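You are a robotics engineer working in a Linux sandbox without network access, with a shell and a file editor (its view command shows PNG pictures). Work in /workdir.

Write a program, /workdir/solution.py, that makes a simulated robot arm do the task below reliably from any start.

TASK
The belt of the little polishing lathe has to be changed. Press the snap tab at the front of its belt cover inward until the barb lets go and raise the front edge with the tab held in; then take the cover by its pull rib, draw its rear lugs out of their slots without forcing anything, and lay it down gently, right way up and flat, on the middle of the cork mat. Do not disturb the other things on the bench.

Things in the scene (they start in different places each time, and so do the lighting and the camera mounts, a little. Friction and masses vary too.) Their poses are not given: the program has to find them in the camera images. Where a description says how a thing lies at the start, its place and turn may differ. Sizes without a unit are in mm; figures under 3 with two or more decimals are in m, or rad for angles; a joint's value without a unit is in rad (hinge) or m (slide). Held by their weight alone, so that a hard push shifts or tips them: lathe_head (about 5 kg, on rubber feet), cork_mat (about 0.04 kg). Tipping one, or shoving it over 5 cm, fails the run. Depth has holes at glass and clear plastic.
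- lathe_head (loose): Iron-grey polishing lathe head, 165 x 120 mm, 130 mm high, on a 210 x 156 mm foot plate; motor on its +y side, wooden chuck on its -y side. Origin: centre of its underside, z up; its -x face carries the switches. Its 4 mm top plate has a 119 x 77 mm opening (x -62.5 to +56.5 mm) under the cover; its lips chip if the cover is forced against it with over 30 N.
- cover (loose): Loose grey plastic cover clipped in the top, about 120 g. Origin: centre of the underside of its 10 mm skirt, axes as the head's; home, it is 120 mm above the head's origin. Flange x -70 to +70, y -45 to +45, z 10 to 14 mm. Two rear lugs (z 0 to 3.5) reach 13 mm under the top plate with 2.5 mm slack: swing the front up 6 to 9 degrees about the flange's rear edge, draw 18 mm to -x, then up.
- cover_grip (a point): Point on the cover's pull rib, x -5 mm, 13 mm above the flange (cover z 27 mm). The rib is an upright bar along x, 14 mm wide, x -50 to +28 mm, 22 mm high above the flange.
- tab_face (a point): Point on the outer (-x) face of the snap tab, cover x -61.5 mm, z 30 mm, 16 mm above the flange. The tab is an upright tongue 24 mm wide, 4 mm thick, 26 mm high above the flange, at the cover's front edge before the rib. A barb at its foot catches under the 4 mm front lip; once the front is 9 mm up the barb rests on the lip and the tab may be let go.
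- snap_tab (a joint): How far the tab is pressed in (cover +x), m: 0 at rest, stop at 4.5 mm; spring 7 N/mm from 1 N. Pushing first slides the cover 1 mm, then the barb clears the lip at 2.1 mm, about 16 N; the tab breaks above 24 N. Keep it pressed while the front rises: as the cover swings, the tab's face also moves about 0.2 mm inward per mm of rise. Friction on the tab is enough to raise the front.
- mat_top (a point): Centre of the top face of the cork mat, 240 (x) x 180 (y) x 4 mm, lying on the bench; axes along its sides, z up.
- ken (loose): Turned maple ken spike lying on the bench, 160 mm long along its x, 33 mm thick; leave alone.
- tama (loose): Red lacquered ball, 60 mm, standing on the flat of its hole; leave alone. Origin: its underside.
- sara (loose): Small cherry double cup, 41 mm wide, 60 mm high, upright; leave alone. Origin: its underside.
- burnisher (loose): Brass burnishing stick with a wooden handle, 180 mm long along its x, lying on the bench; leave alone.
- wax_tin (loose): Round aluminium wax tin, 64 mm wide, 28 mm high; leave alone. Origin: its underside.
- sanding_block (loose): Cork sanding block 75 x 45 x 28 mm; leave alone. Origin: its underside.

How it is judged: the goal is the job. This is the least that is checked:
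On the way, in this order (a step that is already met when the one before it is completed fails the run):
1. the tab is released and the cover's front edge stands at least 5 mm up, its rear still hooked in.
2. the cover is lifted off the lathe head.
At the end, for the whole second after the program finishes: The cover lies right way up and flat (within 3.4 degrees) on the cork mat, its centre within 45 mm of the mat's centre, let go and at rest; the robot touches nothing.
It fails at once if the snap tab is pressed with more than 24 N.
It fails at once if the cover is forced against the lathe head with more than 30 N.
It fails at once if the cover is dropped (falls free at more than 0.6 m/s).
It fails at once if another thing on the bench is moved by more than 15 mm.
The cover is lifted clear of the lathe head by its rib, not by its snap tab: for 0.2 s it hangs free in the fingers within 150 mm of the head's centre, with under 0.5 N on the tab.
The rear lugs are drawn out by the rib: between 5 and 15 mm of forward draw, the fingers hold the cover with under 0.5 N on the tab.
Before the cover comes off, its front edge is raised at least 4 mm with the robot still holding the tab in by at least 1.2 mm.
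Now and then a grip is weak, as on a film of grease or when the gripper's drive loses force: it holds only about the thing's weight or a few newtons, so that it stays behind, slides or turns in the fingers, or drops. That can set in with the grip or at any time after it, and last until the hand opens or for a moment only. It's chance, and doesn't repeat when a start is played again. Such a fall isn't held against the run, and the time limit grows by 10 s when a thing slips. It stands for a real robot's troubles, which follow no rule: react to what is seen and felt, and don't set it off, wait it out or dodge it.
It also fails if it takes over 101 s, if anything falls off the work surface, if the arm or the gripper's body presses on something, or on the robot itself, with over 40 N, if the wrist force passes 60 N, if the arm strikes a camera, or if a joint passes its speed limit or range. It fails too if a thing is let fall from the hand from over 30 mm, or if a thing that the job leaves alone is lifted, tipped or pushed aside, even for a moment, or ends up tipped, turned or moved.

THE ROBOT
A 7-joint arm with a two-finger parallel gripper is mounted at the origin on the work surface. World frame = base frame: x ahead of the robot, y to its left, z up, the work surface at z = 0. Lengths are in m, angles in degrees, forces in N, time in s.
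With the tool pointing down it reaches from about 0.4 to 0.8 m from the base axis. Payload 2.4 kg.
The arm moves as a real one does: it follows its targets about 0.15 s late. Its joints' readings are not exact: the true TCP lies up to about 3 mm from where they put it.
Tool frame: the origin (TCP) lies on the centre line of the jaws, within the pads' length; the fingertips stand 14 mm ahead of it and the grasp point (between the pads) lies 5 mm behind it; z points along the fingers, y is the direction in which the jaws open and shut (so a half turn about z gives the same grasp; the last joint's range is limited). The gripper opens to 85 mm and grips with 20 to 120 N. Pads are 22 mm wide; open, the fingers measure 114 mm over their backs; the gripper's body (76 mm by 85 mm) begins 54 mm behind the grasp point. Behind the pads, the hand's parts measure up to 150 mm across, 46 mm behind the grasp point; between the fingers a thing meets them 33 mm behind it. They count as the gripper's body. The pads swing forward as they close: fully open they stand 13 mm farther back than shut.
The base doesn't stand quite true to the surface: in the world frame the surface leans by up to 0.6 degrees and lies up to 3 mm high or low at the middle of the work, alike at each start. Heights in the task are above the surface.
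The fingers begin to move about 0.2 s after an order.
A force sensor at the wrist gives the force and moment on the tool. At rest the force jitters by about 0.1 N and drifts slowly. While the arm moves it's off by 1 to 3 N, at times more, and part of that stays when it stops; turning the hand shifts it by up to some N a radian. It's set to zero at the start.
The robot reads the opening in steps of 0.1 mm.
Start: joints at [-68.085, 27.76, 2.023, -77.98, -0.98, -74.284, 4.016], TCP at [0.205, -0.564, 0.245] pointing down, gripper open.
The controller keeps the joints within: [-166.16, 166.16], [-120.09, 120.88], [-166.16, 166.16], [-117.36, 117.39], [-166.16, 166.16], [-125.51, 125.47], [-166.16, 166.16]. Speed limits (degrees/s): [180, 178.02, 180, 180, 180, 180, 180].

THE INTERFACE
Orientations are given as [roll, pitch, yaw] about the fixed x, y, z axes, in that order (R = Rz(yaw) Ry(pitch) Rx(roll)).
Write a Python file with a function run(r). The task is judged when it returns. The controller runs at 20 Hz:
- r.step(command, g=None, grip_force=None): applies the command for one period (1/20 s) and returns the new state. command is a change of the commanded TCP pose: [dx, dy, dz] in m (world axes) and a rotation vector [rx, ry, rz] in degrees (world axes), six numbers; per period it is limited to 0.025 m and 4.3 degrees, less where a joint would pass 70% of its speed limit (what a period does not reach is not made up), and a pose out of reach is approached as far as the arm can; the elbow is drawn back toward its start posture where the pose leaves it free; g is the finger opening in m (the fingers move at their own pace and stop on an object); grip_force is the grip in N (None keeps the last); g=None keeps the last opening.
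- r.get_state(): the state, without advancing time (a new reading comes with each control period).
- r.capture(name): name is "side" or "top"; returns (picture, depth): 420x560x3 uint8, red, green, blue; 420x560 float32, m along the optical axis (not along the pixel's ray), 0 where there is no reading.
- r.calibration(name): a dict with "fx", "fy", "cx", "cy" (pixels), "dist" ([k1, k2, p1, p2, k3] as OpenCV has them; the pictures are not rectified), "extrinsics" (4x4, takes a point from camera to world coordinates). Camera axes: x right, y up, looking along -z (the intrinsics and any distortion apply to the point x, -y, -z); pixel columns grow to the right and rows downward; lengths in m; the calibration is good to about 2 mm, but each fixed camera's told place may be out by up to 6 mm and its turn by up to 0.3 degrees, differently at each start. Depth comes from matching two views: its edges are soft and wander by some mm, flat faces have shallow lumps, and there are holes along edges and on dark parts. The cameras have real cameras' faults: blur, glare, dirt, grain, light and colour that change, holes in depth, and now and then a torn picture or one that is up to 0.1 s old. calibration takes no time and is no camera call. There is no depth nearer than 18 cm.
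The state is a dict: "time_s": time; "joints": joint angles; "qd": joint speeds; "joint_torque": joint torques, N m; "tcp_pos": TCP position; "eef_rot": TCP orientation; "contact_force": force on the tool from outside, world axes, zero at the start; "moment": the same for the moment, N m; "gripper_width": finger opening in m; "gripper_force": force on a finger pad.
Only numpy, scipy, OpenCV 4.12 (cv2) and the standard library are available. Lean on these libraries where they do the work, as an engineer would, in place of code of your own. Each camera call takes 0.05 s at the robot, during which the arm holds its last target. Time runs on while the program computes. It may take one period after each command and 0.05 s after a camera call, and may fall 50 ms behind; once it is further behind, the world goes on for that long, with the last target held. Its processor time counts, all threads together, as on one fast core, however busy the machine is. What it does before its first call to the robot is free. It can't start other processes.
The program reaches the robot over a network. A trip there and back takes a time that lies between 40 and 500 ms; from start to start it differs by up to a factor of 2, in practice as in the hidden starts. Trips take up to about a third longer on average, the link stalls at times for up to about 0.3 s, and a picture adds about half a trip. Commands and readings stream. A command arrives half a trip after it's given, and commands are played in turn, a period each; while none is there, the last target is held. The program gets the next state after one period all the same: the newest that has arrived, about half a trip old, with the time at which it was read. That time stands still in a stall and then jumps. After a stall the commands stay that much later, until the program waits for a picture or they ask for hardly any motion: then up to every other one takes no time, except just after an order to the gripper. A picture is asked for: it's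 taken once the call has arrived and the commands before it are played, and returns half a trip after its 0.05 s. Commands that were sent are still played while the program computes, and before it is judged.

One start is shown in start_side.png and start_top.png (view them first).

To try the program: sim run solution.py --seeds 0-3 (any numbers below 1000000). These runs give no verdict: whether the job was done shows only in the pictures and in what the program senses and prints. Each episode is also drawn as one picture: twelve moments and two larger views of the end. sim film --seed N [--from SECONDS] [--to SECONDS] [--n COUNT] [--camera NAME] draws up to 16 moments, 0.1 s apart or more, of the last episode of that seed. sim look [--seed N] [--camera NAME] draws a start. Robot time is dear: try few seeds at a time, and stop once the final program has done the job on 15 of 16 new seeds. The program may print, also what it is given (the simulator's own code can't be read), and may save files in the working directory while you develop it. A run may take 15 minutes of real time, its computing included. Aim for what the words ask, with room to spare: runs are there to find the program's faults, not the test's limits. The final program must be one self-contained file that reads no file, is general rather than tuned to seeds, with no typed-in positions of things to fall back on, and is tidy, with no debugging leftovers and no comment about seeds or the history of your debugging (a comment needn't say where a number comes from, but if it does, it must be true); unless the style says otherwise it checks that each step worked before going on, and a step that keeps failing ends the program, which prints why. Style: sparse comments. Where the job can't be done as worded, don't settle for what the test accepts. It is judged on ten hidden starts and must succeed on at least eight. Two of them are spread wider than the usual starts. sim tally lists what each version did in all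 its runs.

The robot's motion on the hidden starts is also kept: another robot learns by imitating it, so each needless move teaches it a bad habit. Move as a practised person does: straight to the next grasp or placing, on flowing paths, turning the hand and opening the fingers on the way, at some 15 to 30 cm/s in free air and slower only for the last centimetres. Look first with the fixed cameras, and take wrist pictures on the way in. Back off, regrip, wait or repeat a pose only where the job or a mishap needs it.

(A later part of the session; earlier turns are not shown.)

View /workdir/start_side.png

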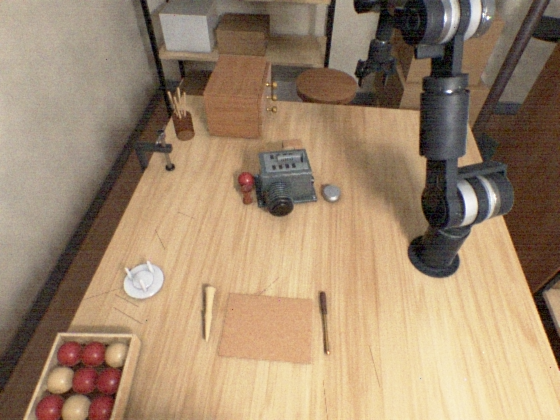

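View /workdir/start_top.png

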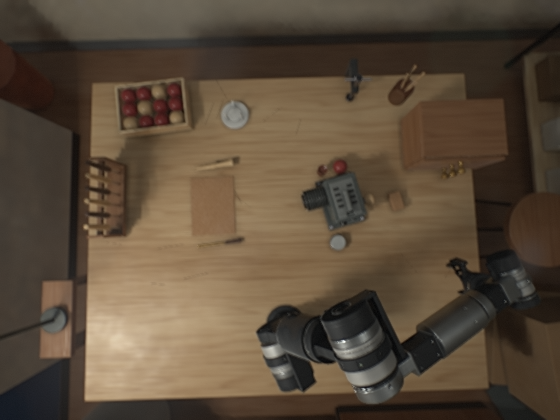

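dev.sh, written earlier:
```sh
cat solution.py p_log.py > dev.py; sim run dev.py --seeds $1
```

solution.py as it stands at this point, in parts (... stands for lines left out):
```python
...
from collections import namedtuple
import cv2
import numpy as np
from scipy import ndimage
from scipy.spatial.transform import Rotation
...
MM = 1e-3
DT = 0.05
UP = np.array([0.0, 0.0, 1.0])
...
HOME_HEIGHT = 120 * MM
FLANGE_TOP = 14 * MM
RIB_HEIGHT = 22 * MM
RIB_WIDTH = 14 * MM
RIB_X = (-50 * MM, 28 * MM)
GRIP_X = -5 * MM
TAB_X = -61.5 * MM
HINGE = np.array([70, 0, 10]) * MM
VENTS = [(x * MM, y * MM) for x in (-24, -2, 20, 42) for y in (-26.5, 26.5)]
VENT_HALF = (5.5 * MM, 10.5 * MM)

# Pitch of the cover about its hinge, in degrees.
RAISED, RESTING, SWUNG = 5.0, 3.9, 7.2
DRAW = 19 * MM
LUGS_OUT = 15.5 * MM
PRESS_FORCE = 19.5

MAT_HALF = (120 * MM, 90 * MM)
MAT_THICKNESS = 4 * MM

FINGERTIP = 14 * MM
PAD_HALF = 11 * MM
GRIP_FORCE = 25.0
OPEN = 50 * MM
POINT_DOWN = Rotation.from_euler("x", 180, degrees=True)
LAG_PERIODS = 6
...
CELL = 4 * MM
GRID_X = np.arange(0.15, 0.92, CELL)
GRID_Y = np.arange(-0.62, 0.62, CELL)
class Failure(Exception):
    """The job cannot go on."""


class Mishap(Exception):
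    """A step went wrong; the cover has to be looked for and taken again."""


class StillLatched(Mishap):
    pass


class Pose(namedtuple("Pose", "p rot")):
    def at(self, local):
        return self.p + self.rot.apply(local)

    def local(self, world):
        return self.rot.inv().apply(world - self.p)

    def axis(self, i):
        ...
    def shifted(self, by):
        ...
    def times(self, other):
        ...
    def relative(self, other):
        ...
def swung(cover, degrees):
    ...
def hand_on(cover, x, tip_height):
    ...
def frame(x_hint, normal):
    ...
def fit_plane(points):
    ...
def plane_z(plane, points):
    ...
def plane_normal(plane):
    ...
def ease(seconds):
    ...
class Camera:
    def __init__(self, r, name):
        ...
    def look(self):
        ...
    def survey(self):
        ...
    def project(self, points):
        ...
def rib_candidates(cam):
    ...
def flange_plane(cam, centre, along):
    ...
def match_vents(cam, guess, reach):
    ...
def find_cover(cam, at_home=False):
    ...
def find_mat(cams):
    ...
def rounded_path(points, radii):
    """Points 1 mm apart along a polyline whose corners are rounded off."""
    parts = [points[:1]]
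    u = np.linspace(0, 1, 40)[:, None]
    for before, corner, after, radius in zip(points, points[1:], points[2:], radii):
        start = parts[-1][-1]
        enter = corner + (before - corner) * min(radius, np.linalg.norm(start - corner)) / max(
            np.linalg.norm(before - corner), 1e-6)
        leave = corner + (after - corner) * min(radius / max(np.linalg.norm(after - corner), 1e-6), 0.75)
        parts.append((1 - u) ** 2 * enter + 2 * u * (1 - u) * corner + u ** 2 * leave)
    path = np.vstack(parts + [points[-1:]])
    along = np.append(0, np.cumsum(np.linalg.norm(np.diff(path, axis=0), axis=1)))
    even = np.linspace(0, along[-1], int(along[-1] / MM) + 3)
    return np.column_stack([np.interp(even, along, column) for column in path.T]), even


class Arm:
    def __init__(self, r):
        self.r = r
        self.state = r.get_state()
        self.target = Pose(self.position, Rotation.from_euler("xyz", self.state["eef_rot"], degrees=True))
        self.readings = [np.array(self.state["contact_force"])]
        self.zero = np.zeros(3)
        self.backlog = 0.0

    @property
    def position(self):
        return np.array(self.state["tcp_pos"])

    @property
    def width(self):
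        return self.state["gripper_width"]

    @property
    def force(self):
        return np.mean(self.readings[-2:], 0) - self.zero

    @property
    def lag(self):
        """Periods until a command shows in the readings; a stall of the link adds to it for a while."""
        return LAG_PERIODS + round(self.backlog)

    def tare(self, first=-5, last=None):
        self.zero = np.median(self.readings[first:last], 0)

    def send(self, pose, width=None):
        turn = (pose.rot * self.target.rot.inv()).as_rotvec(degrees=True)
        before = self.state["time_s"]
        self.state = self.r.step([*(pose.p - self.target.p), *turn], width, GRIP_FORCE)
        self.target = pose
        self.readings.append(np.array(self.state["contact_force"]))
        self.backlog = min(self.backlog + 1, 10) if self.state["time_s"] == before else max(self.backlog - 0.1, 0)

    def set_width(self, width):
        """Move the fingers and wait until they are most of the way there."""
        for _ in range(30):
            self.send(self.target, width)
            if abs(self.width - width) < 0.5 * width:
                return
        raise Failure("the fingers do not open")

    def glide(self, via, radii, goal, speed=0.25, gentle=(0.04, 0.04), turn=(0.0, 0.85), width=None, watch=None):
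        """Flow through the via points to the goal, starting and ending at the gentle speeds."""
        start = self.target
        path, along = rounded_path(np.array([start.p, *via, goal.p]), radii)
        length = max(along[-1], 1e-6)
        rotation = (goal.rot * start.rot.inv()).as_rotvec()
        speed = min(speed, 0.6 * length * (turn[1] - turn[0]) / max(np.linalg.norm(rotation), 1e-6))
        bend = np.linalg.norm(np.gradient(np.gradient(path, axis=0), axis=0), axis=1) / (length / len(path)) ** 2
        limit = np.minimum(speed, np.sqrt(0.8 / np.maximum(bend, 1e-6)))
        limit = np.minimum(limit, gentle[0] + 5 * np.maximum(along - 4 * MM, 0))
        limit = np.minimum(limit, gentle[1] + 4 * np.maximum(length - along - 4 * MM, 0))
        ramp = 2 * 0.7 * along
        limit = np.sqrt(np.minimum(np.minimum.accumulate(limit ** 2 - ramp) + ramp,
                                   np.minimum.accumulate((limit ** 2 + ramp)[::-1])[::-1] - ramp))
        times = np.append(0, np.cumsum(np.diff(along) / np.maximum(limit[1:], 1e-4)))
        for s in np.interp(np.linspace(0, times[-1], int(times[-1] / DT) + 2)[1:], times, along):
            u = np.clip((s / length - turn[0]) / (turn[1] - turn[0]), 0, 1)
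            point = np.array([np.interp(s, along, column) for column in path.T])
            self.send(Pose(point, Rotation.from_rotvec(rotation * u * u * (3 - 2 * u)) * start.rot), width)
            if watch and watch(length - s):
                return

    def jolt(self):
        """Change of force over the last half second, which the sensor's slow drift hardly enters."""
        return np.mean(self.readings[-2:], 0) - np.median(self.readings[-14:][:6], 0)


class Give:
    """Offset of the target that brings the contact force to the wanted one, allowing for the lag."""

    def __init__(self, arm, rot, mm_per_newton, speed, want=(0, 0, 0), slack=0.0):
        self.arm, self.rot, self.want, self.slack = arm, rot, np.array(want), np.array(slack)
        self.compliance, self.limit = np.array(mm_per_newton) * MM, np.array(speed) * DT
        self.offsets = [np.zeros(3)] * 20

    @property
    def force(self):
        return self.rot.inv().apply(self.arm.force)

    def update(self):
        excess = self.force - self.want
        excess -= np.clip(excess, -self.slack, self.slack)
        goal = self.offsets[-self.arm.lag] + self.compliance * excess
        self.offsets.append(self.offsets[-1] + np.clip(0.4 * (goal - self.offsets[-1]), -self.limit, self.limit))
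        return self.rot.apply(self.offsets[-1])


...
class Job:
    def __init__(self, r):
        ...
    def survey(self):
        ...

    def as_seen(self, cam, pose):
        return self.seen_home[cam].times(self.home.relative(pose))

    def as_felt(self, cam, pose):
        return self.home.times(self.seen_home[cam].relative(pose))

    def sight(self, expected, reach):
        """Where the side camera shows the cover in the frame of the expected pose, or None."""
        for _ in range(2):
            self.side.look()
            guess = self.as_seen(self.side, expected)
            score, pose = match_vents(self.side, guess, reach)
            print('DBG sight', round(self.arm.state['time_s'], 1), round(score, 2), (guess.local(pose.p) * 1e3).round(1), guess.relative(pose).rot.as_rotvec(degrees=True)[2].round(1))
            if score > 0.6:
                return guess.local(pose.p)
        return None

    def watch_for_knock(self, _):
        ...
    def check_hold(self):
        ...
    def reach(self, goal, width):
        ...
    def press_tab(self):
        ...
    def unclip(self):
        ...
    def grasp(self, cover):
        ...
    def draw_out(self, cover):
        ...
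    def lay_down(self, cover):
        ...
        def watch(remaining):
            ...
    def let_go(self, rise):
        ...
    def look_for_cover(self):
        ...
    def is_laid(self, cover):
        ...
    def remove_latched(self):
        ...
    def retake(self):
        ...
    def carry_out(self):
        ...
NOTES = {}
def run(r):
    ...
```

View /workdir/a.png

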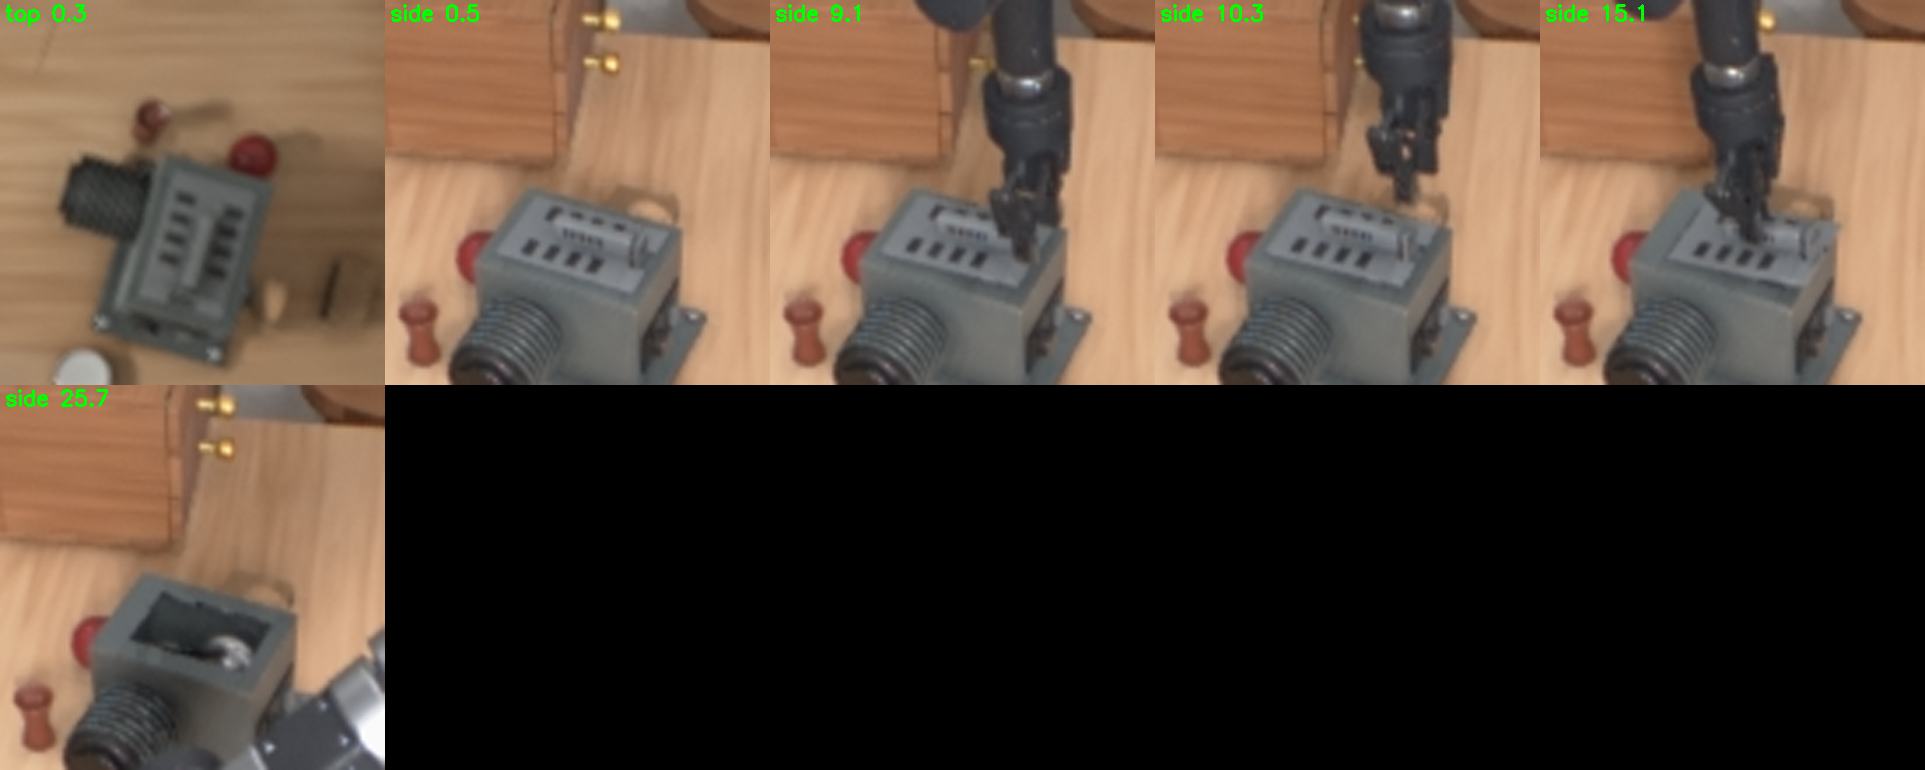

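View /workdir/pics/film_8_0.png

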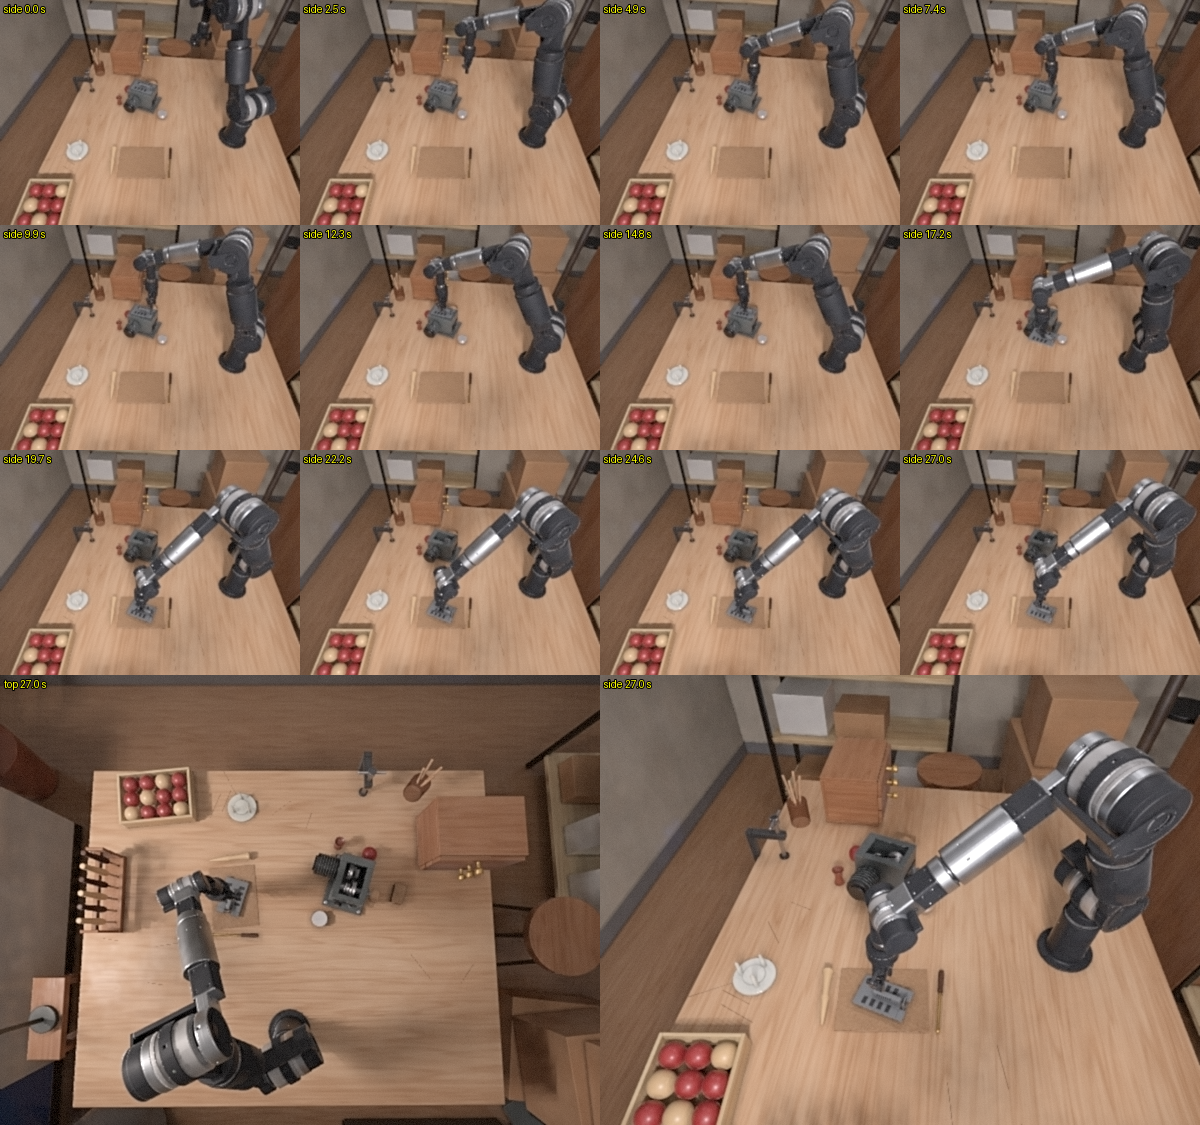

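```bash
cd /workdir; python - <<'E'
s=open('solution.py').read()
def rep(a,b):
    global s
    assert s.count(a)==1,a
    s=s.replace(a,b)
rep('''class StillLatched(Mishap):
    pass


''','')
rep('''        self.backlog = 0.0
''','''        self.backlog = 0.0
        self.fresh = True
''')
rep('''        self.backlog = min(self.backlog + 1, 10) if self.state["time_s"] == before else max(self.backlog - 0.1, 0)
''','''        self.fresh = self.state["time_s"] > before
        self.backlog = max(self.backlog - 0.1, 0) if self.fresh else min(self.backlog + 1, 10)

    def creep(self, velocity):
        """One period of feeling ahead; no advance is made on stale readings."""
        self.send(self.target.shifted(velocity * DT * self.fresh / (1 + self.backlog / LAG_PERIODS)))
''')
i=s.index('    def set_width');j=s.index('    def glide')
s=s[:i]+'''    def open_to(self, width, enough):
        for _ in range(40):
            if self.width >= enough:
                return
            self.send(self.target, width)
        raise Failure("the fingers do not open")

'''+s[j:]
rep('''        start = self.target
        path, along''','''        start = self.target
        self.readings = self.readings[-1:]
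        path, along''')
rep('''    @property
    def force(self):
        return np.mean(self.readings''','''    @property
    def gripping(self):
        return self.state["gripper_force"] > 0.6 * GRIP_FORCE

    @property
    def force(self):
        return np.mean(self.readings''')
i=s.index('    def sight(');
s=s[:i]+'''    def misfit(self, expected, reach):
        """The cover in the last side picture, in the frame of the expected pose; None if it is not there."""
        guess = self.as_seen(self.side, expected)
        score, pose = match_vents(self.side, guess, reach)
        print('DBG sight', round(self.arm.state['time_s'], 1), round(score, 2), (guess.local(pose.p) * 1e3).round(1), guess.relative(pose).rot.as_rotvec(degrees=True)[2].round(1))
        return guess.relative(pose) if score > 0.6 else None

    def sight(self, expected):
        """How far from the expected pose the cover is seen, or None; a bad picture is taken again."""
        for _ in range(2):
            self.side.look()
            misfit = self.misfit(expected, 24 * MM)
            if misfit is not None:
                return misfit.p
        return None

    def seen_latched(self):
        """From the side, a raised front edge appears shifted across the cover."""
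        self.side.look()
        fits = [self.misfit(swung(self.home, pitch), 9 * MM) for pitch in (0, RESTING)]
        if None in fits:
            return False
        down, up = (abs(fit.at([TAB_X, 0, 0])[1]) for fit in fits)
        print('DBG latched?', round(down * 1e3, 1), round(up * 1e3, 1))
        return down < 0.7 * up

    def watch_for_knock(self, _):
        if np.linalg.norm(self.arm.jolt()) > 8:
            raise Mishap("the hand knocked against something")

    def check_hold(self):
        if self.arm.width < RIB_WIDTH - 4 * MM:
            raise Mishap("the cover slipped out of the fingers")

    def reach(self, goal, width):
        """Travel above the lathe head's height and come down along the tool's axis."""
        here, above = self.arm.target.p, goal.p - goal.axis(2) * 0.06
        level = self.home.p[2] + 0.09
        via = []
        if np.linalg.norm(above[:2] - here[:2]) > 0.05:
            middle = np.append((here + above)[:2] / 2, max(level, (here + above)[2] / 2))
            if here[2] < level:
                via.append((np.append(here[:2], level), 0.04))
            if np.linalg.norm(above - here) > 0.3 and np.linalg.norm(middle[:2]) < 0.46:
                middle[:2] *= 0.49 / np.linalg.norm(middle[:2])
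                via.append((middle, 0.4))
            if above[2] < level:
                via.append((np.append(above[:2], level), 0.05))
        if via or here[2] > above[2] or np.linalg.norm(above - here) > 0.03:
            via.append((above, 0.04))
        self.arm.glide(goal, via, speed=0.28, gentle=(0.04, 0.025), width=width, watch=self.watch_for_knock)

    def touch_tab(self):
        """Creep up to the tab with the side of the shut fingers; returns the tool pose at first touch."""
        arm, forward = self.arm, self.home.axis(0)
        start = arm.target
        for count in range(80):
            push = -arm.force @ forward
            if count <= 6:
                arm.tare()
            elif push > 2.5:
                arm.tare(-12, -5)
                return start.shifted(forward * ((arm.position - start.p) @ forward - push * TAB_COMPLIANCE))
            elif (arm.position - start.p) @ forward > 28 * MM:
                break
            arm.creep(forward * 0.015)
        raise Failure("the fingers did not meet the tab")

    def press_tab(self):
        """Press the tab in; returns the tool's target and the force control that keeps it pressed."""
        arm = self.arm
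        touch = self.touch_tab()
        face = self.home.local(touch.p)[0] + PAD_HALF
        self.home = self.home.shifted(self.home.axis(0) * (face - TAB_X - COVER_PLAY))
        # The arm yields to the push and dips with it, so the target leads forward and a little upward.
        pressed = touch.shifted(self.home.rot.apply([8 * MM, 0, 1.6 * MM]))
        begin = arm.target
        for u in np.linspace(0, 1, 5)[1:]:
            arm.send(begin.shifted((pressed.p - begin.p) * u))
        for _ in range(arm.lag):
            arm.send(pressed)
        print('DBG face', round((face - TAB_X) * 1e3, 1), self.home.rot.inv().apply(arm.force).round(1), arm.state['time_s'])
        give = Give(arm, self.home.rot, (0.42, 0, 0.08), (6 * MM, 0, 2 * MM), want=(-PRESS_FORCE, 0, 4))
        for _ in range(60):
            arm.send(pressed.shifted(give.update()))
            if abs(give.force[0] + PRESS_FORCE) < 1.5 and give.force[2] < 8:
                print('DBG pressed', give.force.round(1), (give.offsets[-1] * 1e3).round(1), arm.state['time_s'])
                return pressed, give
        raise Failure("the force on the tab does not settle")

    def unclip(self):
        """Raise the front by the pressed tab, then let the barb down on the lip."""
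        arm = self.arm
        self.reach(hand_on(self.home, TAB_X - PAD_HALF - 13 * MM, 11 * MM), 0.0)
        pressed, give = self.press_tab()
        on_tab = self.home.relative(pressed)
        give.limit[2] = 0
        for u in [*ease(1.0), 1, 1]:
            arm.send(swung(self.home, RAISED * u).times(on_tab).shifted(give.update()))
            caught = give.force[2] < -6
            if caught:
                break
        print('DBG raised', give.force.round(1), arm.state['time_s'])
        arm.glide(arm.target.shifted(self.home.rot.apply([-16 * MM, 0, -2.5 * MM])), speed=0.04, gentle=(0.02, 0.04))
        arm.send(arm.target, OPEN)
        if caught or self.seen_latched():
            raise Mishap("the barb did not let go")
        arm.open_to(OPEN, 34 * MM)
        return swung(self.home, RESTING)

    def grasp(self, cover):
        """Shut the fingers on the rib, letting the hand centre itself on it; returns the cover's pose."""
        arm, start = self.arm, self.arm.target
        give = Give(arm, cover.rot, (0, 0.35, 0.08), (0, 0.012, 0.004), slack=(0, 0.4, 1.0))
        for _ in range(3):
            settled = weak = 0
            for count in range(60):
                if count <= 7:
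                    arm.tare(-4)
                width = 34 * MM - count * 1.5 * MM
                offset = give.update() if count > 7 else give.offset
                arm.send(start.shifted(offset), width if width > 10 * MM else 0.0)
                if arm.width < RIB_WIDTH - 4 * MM:
                    raise Mishap("the fingers missed the rib")
                shut = arm.width < RIB_WIDTH + 1.5 * MM
                weak += shut and not arm.gripping
                centred = abs(give.force[1]) < 1.5 and abs(give.force[2]) < 3
                settled = settled + 1 if shut and arm.gripping and centred else 0
                if settled == 2:
                    print('DBG grasp', (give.offsets[-1] * 1e3).round(1), arm.state['time_s'])
                    return cover.shifted(cover.axis(1) * give.offsets[-1][1])
                if weak > 12:
                    break
            print(f"{arm.state['time_s']:.1f} s: the grip is not firm")
            arm.open_to(34 * MM, 22 * MM)
        raise Mishap("the fingers do not get a firm grip on the rib")

    def draw_out(self, cover):
        """Swing the gripped cover up about its rear edge and draw the lugs out of their slots."""
        arm, forward = self.arm, self.home.axis(0)
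        in_hand = cover.relative(arm.target)
        to_draw = DRAW + self.home.local(cover.at(HINGE))[0] - HINGE[0]
        give = Give(arm, self.home.rot, (0, 0.3, 0.08), (0, 0.005, 0.003), want=(0, 0, -0.7), slack=(0, 1.0, 2.5))
        path = [swung(cover, (SWUNG - RESTING) * u) for u in ease(0.7)]
        path += [path[-1].shifted(-forward * to_draw * u) for u in ease(0.3 + to_draw / 0.025)]
        for pose in path:
            arm.send(pose.times(in_hand).shifted(give.update()))
            self.check_hold()
            if np.linalg.norm(give.force) > 8:
                raise Mishap("the cover resists being swung up and drawn out")
        offset = self.sight(path[-1])
        if offset is None or offset[0] > DRAW - LUGS_OUT:
            raise Mishap("the cover did not follow the hand out of its slots")
        if not arm.gripping:
            raise Mishap("the grip has gone slack")
        return path[-1]

    def carry(self, cover, goal):
        """Lift the gripped cover and bring the tool to just above the goal."""
        arm, start = self.arm, self.arm.target
        far = np.linalg.norm(goal.p[:2] - start.p[:2])
        level = start.p[2] + (max(self.home.p[2] - cover.p[2], 0) + 55 * MM if far > 0.08 else 25 * MM)

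        def watch(remaining):
            self.check_hold()
            if np.linalg.norm(arm.position - start.p) < 15 * MM and np.linalg.norm(arm.jolt()) > 5:
                arm.glide(start, speed=0.1, gentle=(0.1, 0.03))
                raise Mishap("the cover caught on something as it was lifted")
            if remaining > 6 * MM:
                arm.tare(-6)
                return remaining < 0.04 and arm.jolt()[2] > 6
            return arm.force[2] > 2.5

        via = [(np.append(start.p[:2], level), 0.028), (np.append(goal.p[:2], level), min(0.1, far / 3))]
        arm.glide(goal.shifted(UP * 2.5 * MM), via, gentle=(0.02, 0.012), turn=(0.1, 0.7), watch=watch)

    def lay_down(self, cover):
        """Take the gripped cover to the mat, set it down by touch and let go."""
        arm = self.arm
        laid = Pose(self.mat, frame(cover.axis(0), plane_normal(self.bench)))
        goal = laid.times(cover.relative(arm.target))
        self.carry(cover, goal)
        for _ in range(200):
            self.check_hold()
            gap = arm.position[2] - goal.p[2]
            # An early touch may mean that the cover has turned in the fingers: lean on it until it lies flat.
            if arm.force[2] > (7 if gap > 6 * MM else 1.3) or gap < -10 * MM:
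                break
            arm.creep(-UP * 0.005)
        print('DBG touch', round(gap * 1e3, 1), arm.force.round(1), arm.state['time_s'])
        self.let_go()
        offset = self.sight(laid)
        if offset is None or np.linalg.norm(offset) > 15 * MM:
            raise Mishap("the cover is not seen lying where it was put")

    def let_go(self):
        arm = self.arm
        arm.open_to(40 * MM, 20 * MM)
        arm.glide(arm.target.shifted(-arm.target.axis(2) * 65 * MM), speed=0.2, gentle=(0.05, 0.08))

    def look_for_cover(self):
        """Find the cover again, swinging the arm aside while it is in the way."""
        arm = self.arm
        for attempt in range(5):
            if attempt:
                here = arm.target.p
                bearing = max(np.arctan2(here[1], here[0]) - 0.5, np.arctan2(self.start.p[1], self.start.p[0]))
                aside = np.array([0.5 * np.cos(bearing), 0.5 * np.sin(bearing), self.home.p[2] + 0.16])
                arm.glide(Pose(aside, self.home.rot * POINT_DOWN), [(np.append(here[:2], aside[2]), 0.05)])
            for cam in (self.side, self.top):
                cam.survey()
                pose = find_cover(cam)
                if pose is not None:
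                    return self.as_felt(cam, pose)
        raise Failure("the cover is nowhere to be seen right way up")

    def remove(self):
        cover = self.unclip()
        # The open fingers pass on either side of the tab.
        self.arm.glide(hand_on(cover, GRIP_X, 7 * MM), speed=0.15, watch=self.watch_for_knock)
        centred = self.grasp(cover)
        self.home = self.home.shifted(centred.p - cover.p)
        self.lay_down(self.draw_out(centred))

    def recover(self):
        """Let go, see where the cover has got to and go on from there."""
        self.let_go()
        cover = self.look_for_cover()
        print('DBG retake', (self.home.local(cover.p) * 1e3).round(1), self.home.relative(cover).rot.as_rotvec(degrees=True).round(1))
        upright = cover.axis(2)[2]
        if np.linalg.norm((cover.p - self.mat)[:2]) < 25 * MM and cover.p[2] - self.mat[2] < 6 * MM and upright > 0.99:
            return
        if upright < np.cos(np.radians(40)):
            raise Failure("the cover lies too steeply to be taken by its rib")
        shift = self.home.local(cover.at(HINGE)) - HINGE
        hooked = -LUGS_OUT < shift[0] < 5 * MM and np.abs(shift[1:]).max() < 7 * MM
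        if hooked:
            if shift[0] > -3 * MM and self.seen_latched():
                return self.remove()
            cover = swung(self.home, RESTING).shifted(self.home.axis(0) * min(shift[0], COVER_PLAY))
        grip = hand_on(cover, GRIP_X, 7 * MM)
        if grip.axis(0)[:2] @ grip.p[:2] < 0:
            grip = Pose(grip.p, grip.rot * Rotation.from_euler("z", 180, degrees=True))
        self.reach(grip, 40 * MM)
        cover = self.grasp(cover)
        self.lay_down(self.draw_out(cover) if hooked else cover)

    def carry_out(self):
        for step in [self.remove] + [self.recover] * 4:
            try:
                return step()
            except Mishap as mishap:
                print(f"{self.arm.state['time_s']:.1f} s: {mishap}")
        raise Failure("the cover could not be moved in five tries")


NOTES = {}
def run(r):
    try:
        Job(r).carry_out()
        print("The cover lies on the mat.")
    except Failure as reason:
        print(f"Stopped: {reason}")
'''
rep('''def glide(self, via, radii, goal, speed=0.25, gentle=(0.04, 0.04), turn=(0.0, 0.85), width=None, watch=None):
        """Flow through the via points to the goal, starting and ending at the gentle speeds."""''',
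'''def glide(self, goal, via=(), speed=0.25, gentle=(0.04, 0.04), turn=(0.0, 0.85), width=None, watch=None):
        """Flow past the (corner, radius) pairs to the goal, starting and ending at the gentle speeds.

        The hand turns over the given part of the way; watch(distance left) may end the move.
        """''')
rep("rounded_path(np.array([start.p, *via, goal.p]), radii)","rounded_path(np.array([start.p, *(v[0] for v in via), goal.p]), [v[1] for v in via])")
rep('''    def update(self):''','''    @property
    def offset(self):
        return self.rot.apply(self.offsets[-1])

    def update(self):''')
rep('''self.limit))
        return self.rot.apply(self.offsets[-1])''','''self.limit))
        return self.offset''')
rep('PRESS_FORCE = 19.5\n','PRESS_FORCE = 19.3\nTAB_COMPLIANCE = 0.16 * MM\nCOVER_PLAY = 1 * MM\n')
open('solution.py','w').write(s)
E
sh dev.sh 1-4
```

```text
seed 1: ran (21.97 s, 0.21 s of it while the program computed)
  peaks (forces smoothed over 0.04 s; joint_speed as a share of its limit): {'wrist_N': 21.08, 'joint_speed': 0.18}
  printed:
    DBG find top [0.0, 0.43, 0.98]
    DBG find side [0.0, 0.34, 0.91]
    DBG mat (np.float32(1.2044661), array([ 0.486, -0.044]))
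    DBG face 2.5 [-15.9   0.2   5.4] 6.625
    DBG pressed [-18.    0.1   6.3] [1.4 0.  0.2] 7.075
    DBG raised [-19.5  -1.8   4.6] 8.175
    DBG sight 8.8 0.97 [ 1.4 -1.7  0. ] 0.2
    DBG sight 8.8 0.97 [1.  0.3 0. ] -0.2
    DBG latched? 1.9 0.5
    DBG grasp [ 0.  -4.4  1.1] 13.1083
    DBG sight 14.9 0.82 [ 2.2  0.1 -0. ] 0.3
    DBG touch 1.0 [ 0.2 -0.4  2.2] 19.45
    DBG sight 20.4 0.93 [-0.1 -0.6 -0. ] -0.1
    The cover lies on the mat.
    logs/5_360350.pkl
seed 2: ran (20.89 s, 0.22 s of it while the program computed)
  peaks (forces smoothed over 0.04 s; joint_speed as a share of its limit): {'wrist_N': 20.69, 'joint_speed': 0.15}
  printed:
    DBG find top [0.0, 0.31, 0.91]
    DBG find side [0.0, 0.4, 0.94]
    DBG mat (np.float32(1.7673147), array([0.542, 0.284]))
    DBG face -6.8 [-15.8   1.1   5.4] 4.9417
    DBG pressed [-18.2   1.3   5.9] [1.4 0.  0.2] 5.3833
    DBG raised [-20.    1.    4.2] 6.4917
    DBG sight 7.1 0.93 [ 3.6 -3.7  0. ] 1.5
    DBG sight 7.1 0.96 [ 0.6  0.2 -0. ] -0.2
    DBG latched? 5.3 0.4
    DBG grasp [ 0.  -6.5  1.1] 11.2833
    DBG sight 13.0 0.97 [ 2.  -0.4 -0. ] -0.4
    DBG touch 0.2 [0.6 0.1 1.4] 18.225
    DBG sight 19.3 0.93 [3.1 1.  0. ] -0.1
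    The cover lies on the mat.
    logs/3_371784.pkl
seed 3: ran (21.13 s, 0.22 s of it while the program computed)
  peaks (forces smoothed over 0.04 s; joint_speed as a share of its limit): {'wrist_N': 20.11, 'joint_speed': 0.16}
  printed:
    DBG find top [0.0, 0.29, 0.93]
    DBG find side [0.0, 0.34, 0.94]
    DBG mat (np.float32(1.5170877), array([ 0.582, -0.212]))
    DBG face 0.5 [-16.2  -0.6   5.6] 6.5917
    DBG pressed [-17.8  -0.7   5.7] [1.3 0.  0.1] 6.9917
    DBG raised [-19.6  -2.    4.6] 8.0917
    DBG sight 8.7 0.96 [ 2.  -1.6  0. ] 0.2
    DBG sight 8.7 0.96 [ 0.9  0.4 -0. ] -0.1
    DBG latched? 1.9 0.6
    DBG grasp [0. 0. 0.] 11.2333
    DBG sight 13.0 0.89 [1.9 0.2 0. ] -0.3
    DBG touch -0.7 [ 0.3 -0.2  1.4] 18.4833
    DBG sight 19.5 0.93 [-0.1 -1.2  0. ] 0.1
    The cover lies on the mat.
    logs/4_384815.pkl
seed 4: ran (18.55 s, 0.21 s of it while the program computed)
  peaks (forces smoothed over 0.04 s; joint_speed as a share of its limit): {'wrist_N': 20.67, 'joint_speed': 0.16}
  printed:
    DBG find top [0.0, 0.32, 0.92]
    DBG find side [0.0, 0.43, 0.94]
    DBG mat (np.float32(1.6092964), array([0.526, 0.164]))
    DBG face 1.6 [-16.7   0.8   6.2] 5.4417
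    DBG pressed [-17.9   0.8   6.2] [1.  0.  0.2] 5.7917
    DBG raised [-19.6  -1.2   4.8] 6.8917
    DBG sight 7.5 0.93 [ 3.1 -3.3 -0. ] 0.8
    DBG sight 7.5 0.94 [0.9 0.1 0. ] 0.2
    DBG latched? 4.1 0.2
    DBG grasp [ 0. -0.  0.] 9.95
    DBG sight 11.7 0.95 [ 1.9 -0.8 -0. ] -0.3
    DBG touch 0.6 [-0.3  0.3  3.6] 16.0583
    DBG sight 17.1 0.91 [-0.3  0.3  0. ] 0.4
    The cover lies on the mat.
    logs/2_361409.pkl
seed 1 drawn, picture: /workdir/pics/film_12_1.png
seed 2 drawn, picture: /workdir/pics/film_12_2.png
seed 3 drawn, picture: /workdir/pics/film_12_3.png
seed 4 drawn, picture: /workdir/pics/film_12_4.png
4 run
```

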